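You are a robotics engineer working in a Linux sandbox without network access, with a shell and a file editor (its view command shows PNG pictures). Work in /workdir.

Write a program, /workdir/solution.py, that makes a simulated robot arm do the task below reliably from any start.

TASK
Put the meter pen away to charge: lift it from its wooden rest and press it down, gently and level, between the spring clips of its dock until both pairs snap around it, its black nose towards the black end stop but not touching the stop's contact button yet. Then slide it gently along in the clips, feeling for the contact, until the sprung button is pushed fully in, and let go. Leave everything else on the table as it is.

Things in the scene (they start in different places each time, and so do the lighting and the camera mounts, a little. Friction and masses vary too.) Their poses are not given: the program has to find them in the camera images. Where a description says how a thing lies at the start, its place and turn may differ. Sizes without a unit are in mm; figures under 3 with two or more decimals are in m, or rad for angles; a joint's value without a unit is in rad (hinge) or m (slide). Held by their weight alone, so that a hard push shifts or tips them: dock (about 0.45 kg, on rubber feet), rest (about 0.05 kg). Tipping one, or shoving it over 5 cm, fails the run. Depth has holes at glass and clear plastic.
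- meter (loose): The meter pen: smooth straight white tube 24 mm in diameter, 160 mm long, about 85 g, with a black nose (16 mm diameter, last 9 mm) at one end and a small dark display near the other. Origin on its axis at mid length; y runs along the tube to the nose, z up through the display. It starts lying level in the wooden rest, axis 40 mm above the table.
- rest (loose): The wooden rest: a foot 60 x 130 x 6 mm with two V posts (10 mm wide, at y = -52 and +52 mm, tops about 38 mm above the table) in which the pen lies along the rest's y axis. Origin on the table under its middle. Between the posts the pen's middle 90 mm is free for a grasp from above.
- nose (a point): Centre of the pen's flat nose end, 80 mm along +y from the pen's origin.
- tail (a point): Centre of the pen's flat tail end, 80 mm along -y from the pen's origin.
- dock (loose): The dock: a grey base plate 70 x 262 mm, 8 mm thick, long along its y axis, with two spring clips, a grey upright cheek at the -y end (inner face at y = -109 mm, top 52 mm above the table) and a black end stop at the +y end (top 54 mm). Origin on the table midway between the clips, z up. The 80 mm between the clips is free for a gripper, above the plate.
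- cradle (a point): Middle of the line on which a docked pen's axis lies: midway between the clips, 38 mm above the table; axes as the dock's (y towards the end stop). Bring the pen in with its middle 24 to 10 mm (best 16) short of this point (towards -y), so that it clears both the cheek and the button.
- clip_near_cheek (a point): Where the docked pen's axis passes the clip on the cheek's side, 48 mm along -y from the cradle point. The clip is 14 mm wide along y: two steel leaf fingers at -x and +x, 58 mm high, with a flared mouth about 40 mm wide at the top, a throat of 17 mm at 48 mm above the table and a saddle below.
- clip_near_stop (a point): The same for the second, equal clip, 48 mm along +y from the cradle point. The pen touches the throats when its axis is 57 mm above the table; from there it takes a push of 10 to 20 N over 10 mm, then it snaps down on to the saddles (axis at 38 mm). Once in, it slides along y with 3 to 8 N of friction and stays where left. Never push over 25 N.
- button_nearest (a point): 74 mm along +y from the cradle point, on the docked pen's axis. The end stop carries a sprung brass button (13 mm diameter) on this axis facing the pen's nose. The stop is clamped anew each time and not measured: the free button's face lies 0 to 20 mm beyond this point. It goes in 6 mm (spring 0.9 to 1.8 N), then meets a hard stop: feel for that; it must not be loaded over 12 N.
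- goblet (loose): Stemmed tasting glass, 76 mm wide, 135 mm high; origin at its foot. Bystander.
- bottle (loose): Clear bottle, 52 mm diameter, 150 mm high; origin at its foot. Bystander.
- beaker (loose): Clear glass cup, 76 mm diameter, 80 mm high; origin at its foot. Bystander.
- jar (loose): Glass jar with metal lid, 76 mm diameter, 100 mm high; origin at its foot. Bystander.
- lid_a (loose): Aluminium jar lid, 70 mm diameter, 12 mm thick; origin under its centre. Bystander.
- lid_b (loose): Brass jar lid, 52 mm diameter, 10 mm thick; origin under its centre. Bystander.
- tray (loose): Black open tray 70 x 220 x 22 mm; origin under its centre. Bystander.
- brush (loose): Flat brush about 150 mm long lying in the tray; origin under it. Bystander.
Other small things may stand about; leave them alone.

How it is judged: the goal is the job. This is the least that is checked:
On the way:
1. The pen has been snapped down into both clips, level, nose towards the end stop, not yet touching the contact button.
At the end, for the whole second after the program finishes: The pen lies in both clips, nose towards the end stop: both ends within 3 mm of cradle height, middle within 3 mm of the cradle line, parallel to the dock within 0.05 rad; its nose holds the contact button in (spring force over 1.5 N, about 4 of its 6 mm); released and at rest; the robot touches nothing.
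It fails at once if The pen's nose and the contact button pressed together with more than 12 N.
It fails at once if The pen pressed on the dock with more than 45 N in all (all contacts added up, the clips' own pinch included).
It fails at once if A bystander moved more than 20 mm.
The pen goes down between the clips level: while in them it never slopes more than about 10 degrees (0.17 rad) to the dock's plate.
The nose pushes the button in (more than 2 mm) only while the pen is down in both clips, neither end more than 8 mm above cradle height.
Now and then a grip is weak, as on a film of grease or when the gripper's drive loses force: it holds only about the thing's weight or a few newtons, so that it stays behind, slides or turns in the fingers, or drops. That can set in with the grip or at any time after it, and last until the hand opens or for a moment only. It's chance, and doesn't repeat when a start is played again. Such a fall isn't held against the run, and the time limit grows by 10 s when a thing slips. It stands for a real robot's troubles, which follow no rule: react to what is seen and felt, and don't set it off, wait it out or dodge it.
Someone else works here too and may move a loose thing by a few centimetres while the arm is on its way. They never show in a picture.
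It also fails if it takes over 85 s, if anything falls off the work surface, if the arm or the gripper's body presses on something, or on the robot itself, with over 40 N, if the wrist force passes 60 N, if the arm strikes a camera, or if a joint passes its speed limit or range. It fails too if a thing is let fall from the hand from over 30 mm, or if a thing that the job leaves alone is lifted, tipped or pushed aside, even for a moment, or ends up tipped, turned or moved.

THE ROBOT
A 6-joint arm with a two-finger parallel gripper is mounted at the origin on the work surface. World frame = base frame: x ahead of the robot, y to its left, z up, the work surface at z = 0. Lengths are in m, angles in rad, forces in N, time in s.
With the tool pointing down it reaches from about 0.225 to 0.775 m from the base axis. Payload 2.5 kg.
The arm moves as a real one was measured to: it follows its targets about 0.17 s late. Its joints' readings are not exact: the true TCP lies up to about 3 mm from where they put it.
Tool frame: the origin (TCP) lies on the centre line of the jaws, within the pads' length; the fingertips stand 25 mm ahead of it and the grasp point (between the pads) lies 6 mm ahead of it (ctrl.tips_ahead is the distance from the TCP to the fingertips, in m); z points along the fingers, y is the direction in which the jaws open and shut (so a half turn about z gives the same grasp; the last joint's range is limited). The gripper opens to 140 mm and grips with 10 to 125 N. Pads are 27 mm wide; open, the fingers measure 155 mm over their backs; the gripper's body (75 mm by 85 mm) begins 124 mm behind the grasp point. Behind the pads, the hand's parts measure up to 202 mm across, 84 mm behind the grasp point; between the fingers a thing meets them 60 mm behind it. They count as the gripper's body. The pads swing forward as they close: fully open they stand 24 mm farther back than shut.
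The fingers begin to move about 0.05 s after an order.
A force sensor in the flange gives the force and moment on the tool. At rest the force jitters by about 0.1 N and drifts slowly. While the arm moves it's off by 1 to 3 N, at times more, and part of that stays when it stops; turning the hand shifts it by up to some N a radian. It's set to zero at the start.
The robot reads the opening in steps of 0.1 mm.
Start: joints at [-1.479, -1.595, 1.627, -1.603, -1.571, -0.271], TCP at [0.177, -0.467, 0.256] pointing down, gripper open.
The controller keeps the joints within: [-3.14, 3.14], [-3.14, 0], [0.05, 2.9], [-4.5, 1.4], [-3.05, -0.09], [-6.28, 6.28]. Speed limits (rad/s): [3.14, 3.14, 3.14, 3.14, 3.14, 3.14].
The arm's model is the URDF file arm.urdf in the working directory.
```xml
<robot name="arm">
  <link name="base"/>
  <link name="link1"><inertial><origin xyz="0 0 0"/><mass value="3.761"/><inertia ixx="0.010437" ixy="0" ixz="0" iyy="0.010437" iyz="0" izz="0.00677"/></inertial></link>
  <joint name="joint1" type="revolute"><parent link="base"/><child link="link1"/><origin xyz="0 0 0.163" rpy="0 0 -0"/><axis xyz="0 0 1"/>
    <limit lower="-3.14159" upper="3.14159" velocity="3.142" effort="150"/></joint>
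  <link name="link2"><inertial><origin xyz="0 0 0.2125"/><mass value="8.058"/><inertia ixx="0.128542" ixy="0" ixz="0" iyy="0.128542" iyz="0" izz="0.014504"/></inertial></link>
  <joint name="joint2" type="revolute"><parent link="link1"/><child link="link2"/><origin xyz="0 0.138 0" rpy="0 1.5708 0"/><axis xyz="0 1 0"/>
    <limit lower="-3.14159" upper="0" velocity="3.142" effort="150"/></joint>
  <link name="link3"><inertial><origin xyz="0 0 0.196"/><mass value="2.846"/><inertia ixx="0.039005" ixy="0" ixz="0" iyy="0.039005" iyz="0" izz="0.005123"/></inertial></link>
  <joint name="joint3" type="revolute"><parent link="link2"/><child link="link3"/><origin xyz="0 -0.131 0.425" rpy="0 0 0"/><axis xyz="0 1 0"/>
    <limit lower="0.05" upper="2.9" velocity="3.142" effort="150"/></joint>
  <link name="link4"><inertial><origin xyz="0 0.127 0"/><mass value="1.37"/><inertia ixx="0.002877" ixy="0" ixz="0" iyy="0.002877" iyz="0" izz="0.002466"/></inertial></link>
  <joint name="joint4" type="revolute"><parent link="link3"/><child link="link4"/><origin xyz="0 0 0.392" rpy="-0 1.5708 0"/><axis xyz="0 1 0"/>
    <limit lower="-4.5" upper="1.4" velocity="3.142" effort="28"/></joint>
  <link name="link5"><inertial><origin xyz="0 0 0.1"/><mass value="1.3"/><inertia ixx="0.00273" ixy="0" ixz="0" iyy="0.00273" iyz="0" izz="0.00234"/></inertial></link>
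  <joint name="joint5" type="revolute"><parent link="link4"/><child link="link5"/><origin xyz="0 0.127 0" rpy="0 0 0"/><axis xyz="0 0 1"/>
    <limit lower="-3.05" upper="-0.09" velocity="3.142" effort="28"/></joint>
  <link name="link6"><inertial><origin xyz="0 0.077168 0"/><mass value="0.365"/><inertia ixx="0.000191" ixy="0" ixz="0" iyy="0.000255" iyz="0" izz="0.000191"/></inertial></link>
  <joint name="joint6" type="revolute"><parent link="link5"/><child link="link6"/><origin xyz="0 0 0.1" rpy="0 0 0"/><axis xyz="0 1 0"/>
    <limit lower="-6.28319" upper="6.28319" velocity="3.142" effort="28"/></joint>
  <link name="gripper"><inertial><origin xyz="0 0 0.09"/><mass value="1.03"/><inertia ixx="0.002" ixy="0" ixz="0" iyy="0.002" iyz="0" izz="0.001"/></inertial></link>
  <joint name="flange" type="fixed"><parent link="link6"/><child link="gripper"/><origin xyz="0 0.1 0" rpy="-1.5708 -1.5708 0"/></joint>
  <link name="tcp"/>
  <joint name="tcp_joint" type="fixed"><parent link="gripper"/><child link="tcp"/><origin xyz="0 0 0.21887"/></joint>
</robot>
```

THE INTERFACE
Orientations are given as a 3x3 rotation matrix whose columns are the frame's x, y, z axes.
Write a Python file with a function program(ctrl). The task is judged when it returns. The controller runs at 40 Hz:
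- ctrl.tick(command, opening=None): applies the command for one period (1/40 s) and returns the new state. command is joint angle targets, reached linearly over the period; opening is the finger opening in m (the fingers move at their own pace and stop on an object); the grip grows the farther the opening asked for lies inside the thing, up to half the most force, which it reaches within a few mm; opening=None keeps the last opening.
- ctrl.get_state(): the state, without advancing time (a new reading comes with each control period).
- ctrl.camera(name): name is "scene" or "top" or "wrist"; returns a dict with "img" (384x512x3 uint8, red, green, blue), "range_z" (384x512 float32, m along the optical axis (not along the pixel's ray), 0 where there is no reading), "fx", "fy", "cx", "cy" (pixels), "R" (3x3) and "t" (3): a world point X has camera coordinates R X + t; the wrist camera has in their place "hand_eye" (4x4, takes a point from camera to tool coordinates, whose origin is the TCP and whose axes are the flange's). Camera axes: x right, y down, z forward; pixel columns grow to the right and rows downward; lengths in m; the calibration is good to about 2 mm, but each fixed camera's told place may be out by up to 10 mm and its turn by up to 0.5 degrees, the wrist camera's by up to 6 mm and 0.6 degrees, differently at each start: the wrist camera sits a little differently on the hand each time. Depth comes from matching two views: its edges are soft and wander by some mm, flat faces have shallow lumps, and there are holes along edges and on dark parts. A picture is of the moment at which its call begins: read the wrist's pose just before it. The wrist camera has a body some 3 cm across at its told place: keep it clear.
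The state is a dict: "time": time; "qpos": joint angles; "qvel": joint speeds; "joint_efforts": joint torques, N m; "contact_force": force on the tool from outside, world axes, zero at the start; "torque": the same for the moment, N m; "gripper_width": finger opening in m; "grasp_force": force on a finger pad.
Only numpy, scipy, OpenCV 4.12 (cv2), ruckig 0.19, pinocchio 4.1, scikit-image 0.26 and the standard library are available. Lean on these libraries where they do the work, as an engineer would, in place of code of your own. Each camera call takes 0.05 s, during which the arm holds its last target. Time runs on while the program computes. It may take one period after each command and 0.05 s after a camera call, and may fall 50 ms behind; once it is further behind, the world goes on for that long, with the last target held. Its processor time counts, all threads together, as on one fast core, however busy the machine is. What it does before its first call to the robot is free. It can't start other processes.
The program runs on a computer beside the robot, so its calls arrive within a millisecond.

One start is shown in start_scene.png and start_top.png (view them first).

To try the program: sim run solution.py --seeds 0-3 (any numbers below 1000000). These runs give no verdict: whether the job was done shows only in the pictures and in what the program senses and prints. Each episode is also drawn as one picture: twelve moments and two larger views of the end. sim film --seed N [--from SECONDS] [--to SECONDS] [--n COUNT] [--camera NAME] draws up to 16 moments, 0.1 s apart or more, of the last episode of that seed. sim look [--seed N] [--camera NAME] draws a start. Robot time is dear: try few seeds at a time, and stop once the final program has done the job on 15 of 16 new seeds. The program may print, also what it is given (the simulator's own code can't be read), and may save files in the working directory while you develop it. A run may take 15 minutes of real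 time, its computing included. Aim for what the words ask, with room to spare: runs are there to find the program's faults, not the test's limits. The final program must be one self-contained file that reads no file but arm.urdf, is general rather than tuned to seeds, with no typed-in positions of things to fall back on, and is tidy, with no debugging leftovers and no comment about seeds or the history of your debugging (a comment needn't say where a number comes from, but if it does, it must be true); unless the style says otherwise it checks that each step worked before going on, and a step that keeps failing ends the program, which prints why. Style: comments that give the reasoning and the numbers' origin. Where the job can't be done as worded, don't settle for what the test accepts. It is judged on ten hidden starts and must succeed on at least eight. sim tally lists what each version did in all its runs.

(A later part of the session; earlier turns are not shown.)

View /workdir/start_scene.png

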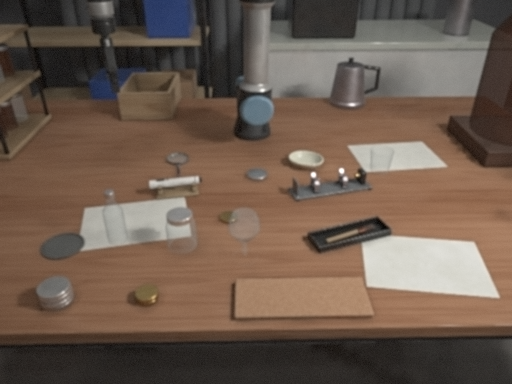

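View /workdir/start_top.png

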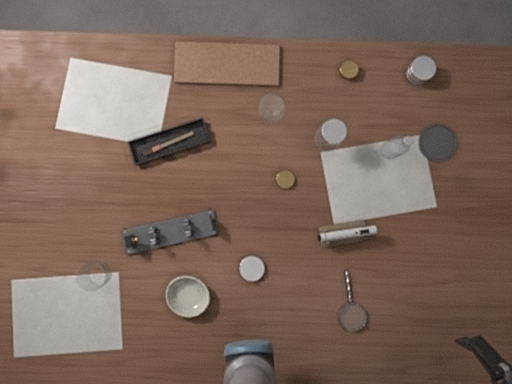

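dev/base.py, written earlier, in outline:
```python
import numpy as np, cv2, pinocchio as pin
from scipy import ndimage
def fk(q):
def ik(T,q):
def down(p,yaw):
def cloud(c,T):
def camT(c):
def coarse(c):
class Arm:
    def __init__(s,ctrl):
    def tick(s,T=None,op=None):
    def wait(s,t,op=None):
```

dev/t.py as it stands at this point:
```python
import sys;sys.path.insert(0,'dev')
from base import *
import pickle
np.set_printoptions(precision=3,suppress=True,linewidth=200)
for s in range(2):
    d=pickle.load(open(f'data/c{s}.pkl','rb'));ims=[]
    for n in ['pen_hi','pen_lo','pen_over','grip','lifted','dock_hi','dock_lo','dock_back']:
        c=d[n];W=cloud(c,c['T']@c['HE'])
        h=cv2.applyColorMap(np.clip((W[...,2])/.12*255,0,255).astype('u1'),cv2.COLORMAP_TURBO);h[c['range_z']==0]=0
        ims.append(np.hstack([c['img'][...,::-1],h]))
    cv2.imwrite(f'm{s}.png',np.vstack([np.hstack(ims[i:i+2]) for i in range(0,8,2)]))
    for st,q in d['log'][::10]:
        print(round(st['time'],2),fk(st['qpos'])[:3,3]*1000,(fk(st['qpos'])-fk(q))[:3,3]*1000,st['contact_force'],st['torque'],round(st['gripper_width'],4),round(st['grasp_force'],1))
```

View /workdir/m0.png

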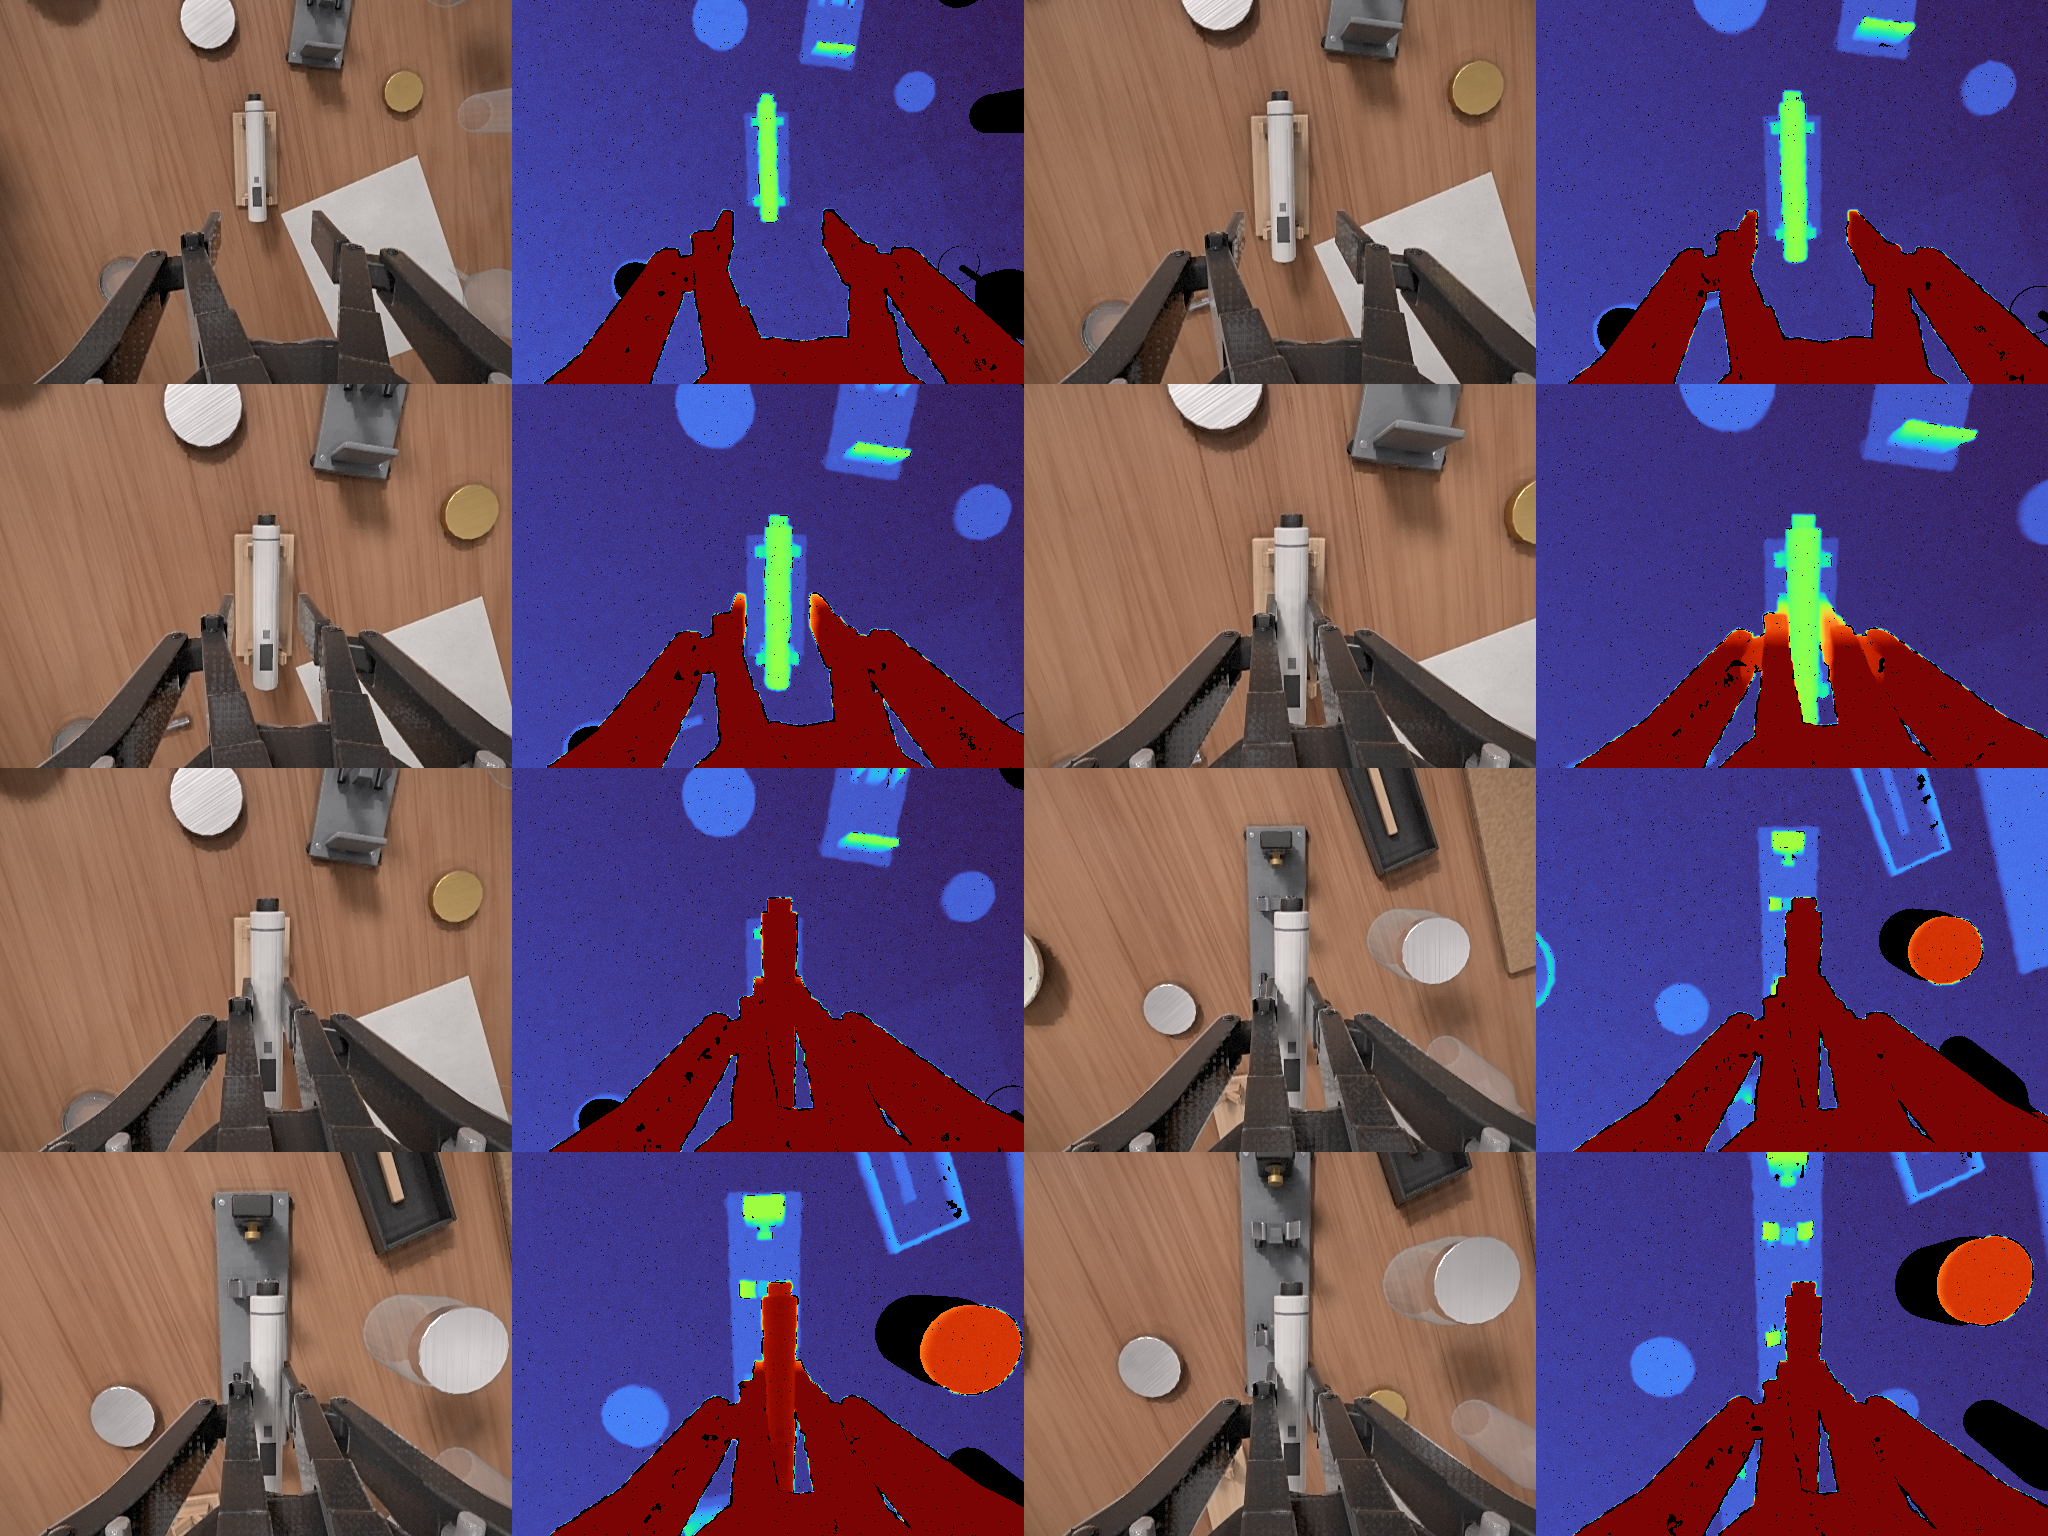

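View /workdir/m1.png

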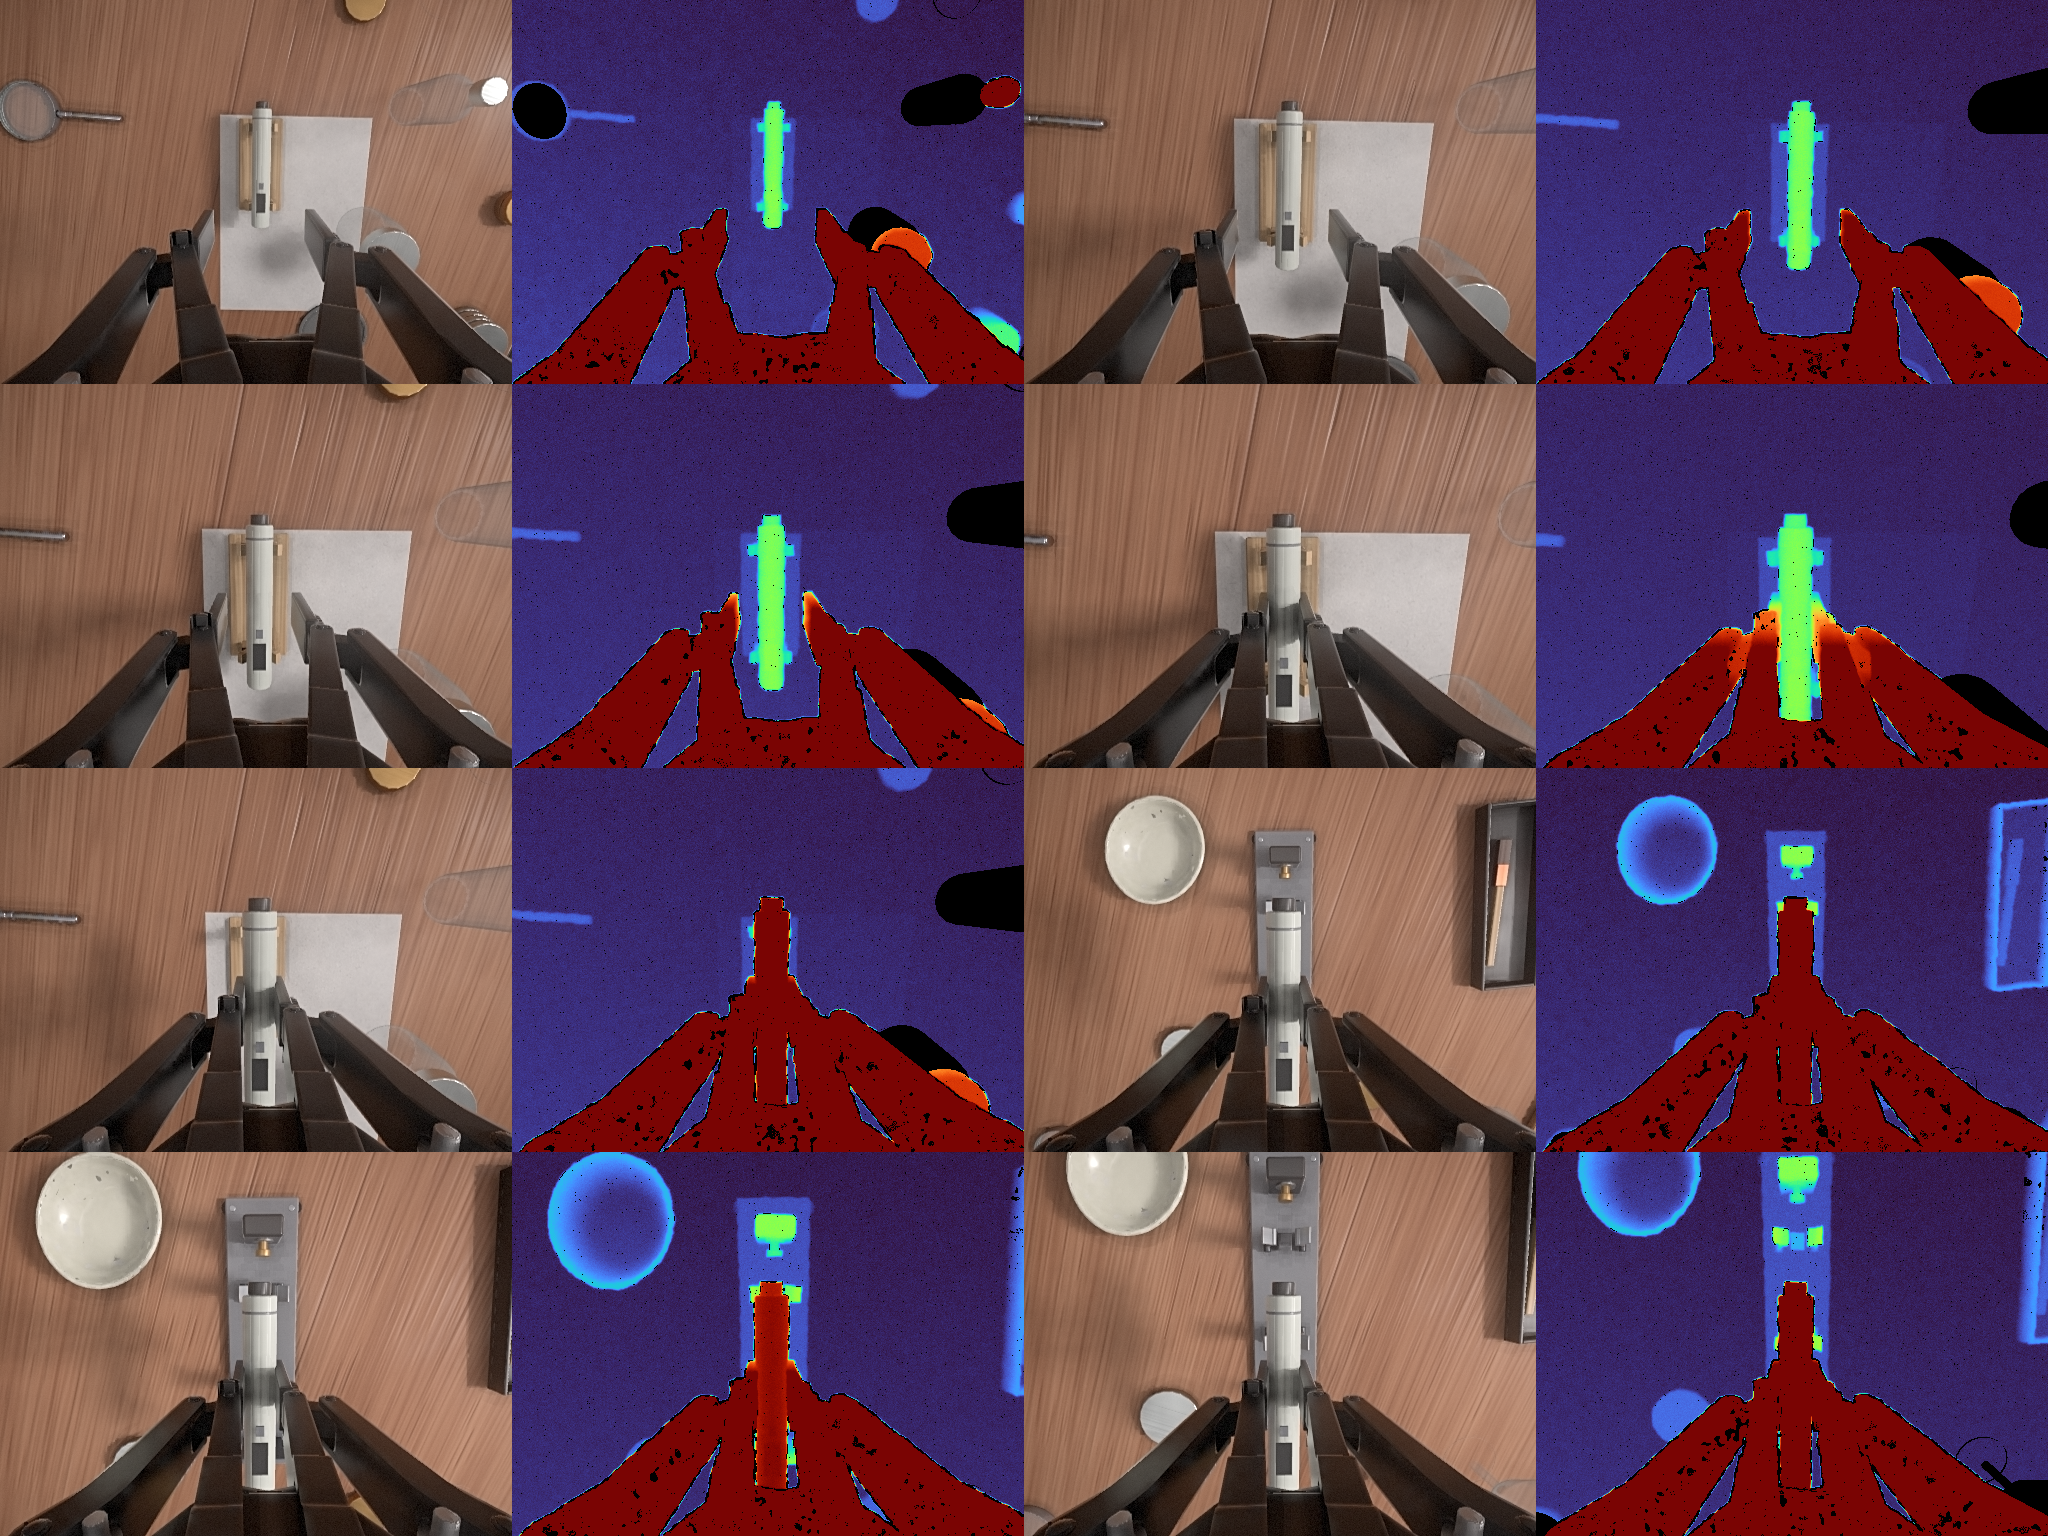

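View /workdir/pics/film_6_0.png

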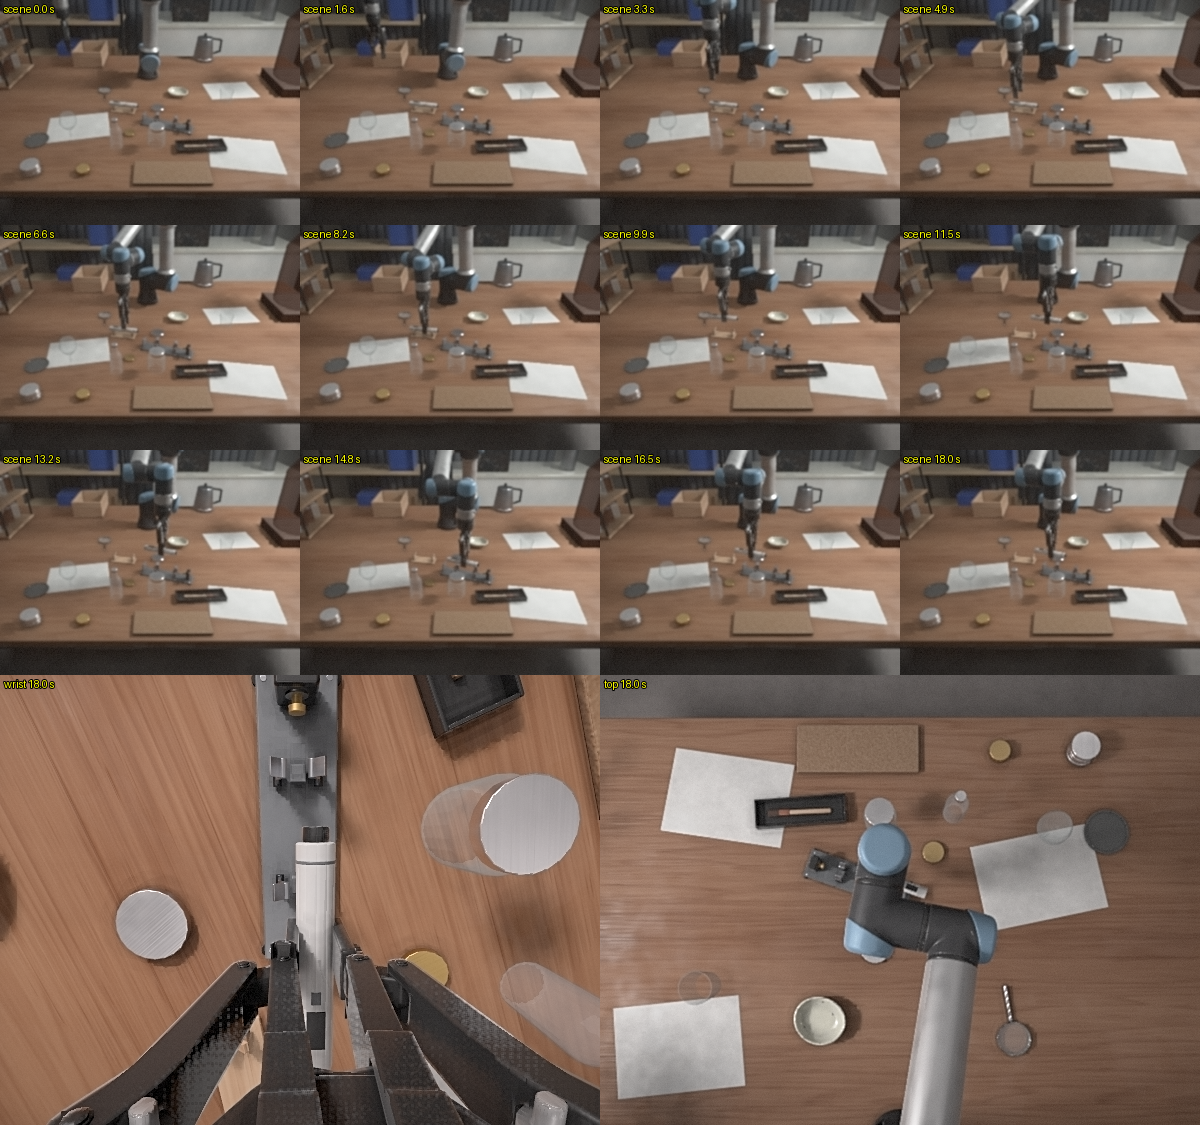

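```bash
cd /workdir; cat > dev/t.py <<'E'
import sys;sys.path.insert(0,'dev')
from base import *
import pickle
np.set_printoptions(precision=3,suppress=True,linewidth=200)
ims=[];crops=[]
for s in range(2):
    d=pickle.load(open(f'data/c{s}.pkl','rb'))
    p,yaw=coarse(d['top'])['dock']; ax=np.array([np.cos(yaw),np.sin(yaw)]); lat=np.array([ax[1],-ax[0]])
    for n in ['dock_back','dock_90','top']:
        c=d[n];W=cloud(c,c['T']@c['HE'] if n!='top' else camT(c)); ok=c['range_z']>0
        P=W[ok&(abs(W[...,2])<.02)&(np.linalg.norm(W[...,:2]-p,axis=-1)<.3)]; m=np.ones(len(P),bool)
        for t in(.005,.003,.003):
            A=np.c_[P[:,:2]-p,np.ones(len(P))];k=np.linalg.lstsq(A[m],P[m,2],rcond=None)[0]; m=abs(A@k-P[:,2])<t
        print(n,k*1000)
        Q=W[ok];col=c['img'][ok][:,::-1]; h=Q[:,2]-(Q[:,:2]-p)@k[:2]-k[2]; x=(Q[:,:2]-p)@lat;y=(Q[:,:2]-p)@ax
        m=(abs(x)<.05)&(abs(y)<.16)&(h<.068)&(h>-.005)
        im=np.zeros((300,1920,3),'u1')
        cm=cv2.applyColorMap(np.clip(h[m]/.065*255,0,255).astype('u1')[:,None],cv2.COLORMAP_TURBO)[:,0]
        o=np.argsort(h[m])
        for i in o:
            cv2.circle(im,(int(y[m][i]*3000+480),int(x[m][i]*3000+150)),1 if n!='top' else 4,cm[i].tolist(),-1) if i%1==0 else 0
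        mm=m&(abs(x)<.04)
        im[(280-h[mm]*4000).astype(int).clip(0,299),(y[mm]*3000+1440).astype(int).clip(0,1919)]=255
        for z in range(0,70,10): im[280-z*4,960:,2]=200
        for yy in range(-150,151,50): im[:,480+yy*3,2]=255;im[:,1440+yy*3,2]=255
        ims.append(im)
        if n!='top': crops.append(cv2.resize(c['img'][0:200,200:320,::-1],None,fx=4,fy=4,interpolation=cv2.INTER_CUBIC))
cv2.imwrite('m.png',np.vstack(ims));cv2.imwrite('m0.png',np.hstack(crops))
E
time python3 dev/t.py
```

View /workdir/m.png

View /workdir/m0.png

```text
dock_back [-6.74  -3.455  5.563]
dock_90 [-6.029 -3.168  5.913]
top [0.165 2.906 1.544]
dock_back [ 0.396 -6.488  2.404]
dock_90 [ 0.703 -6.631  2.831]
top [-2.129  7.098 -1.847]

real	0m47.139s
user	0m47.077s
sys	0m0.402s
```

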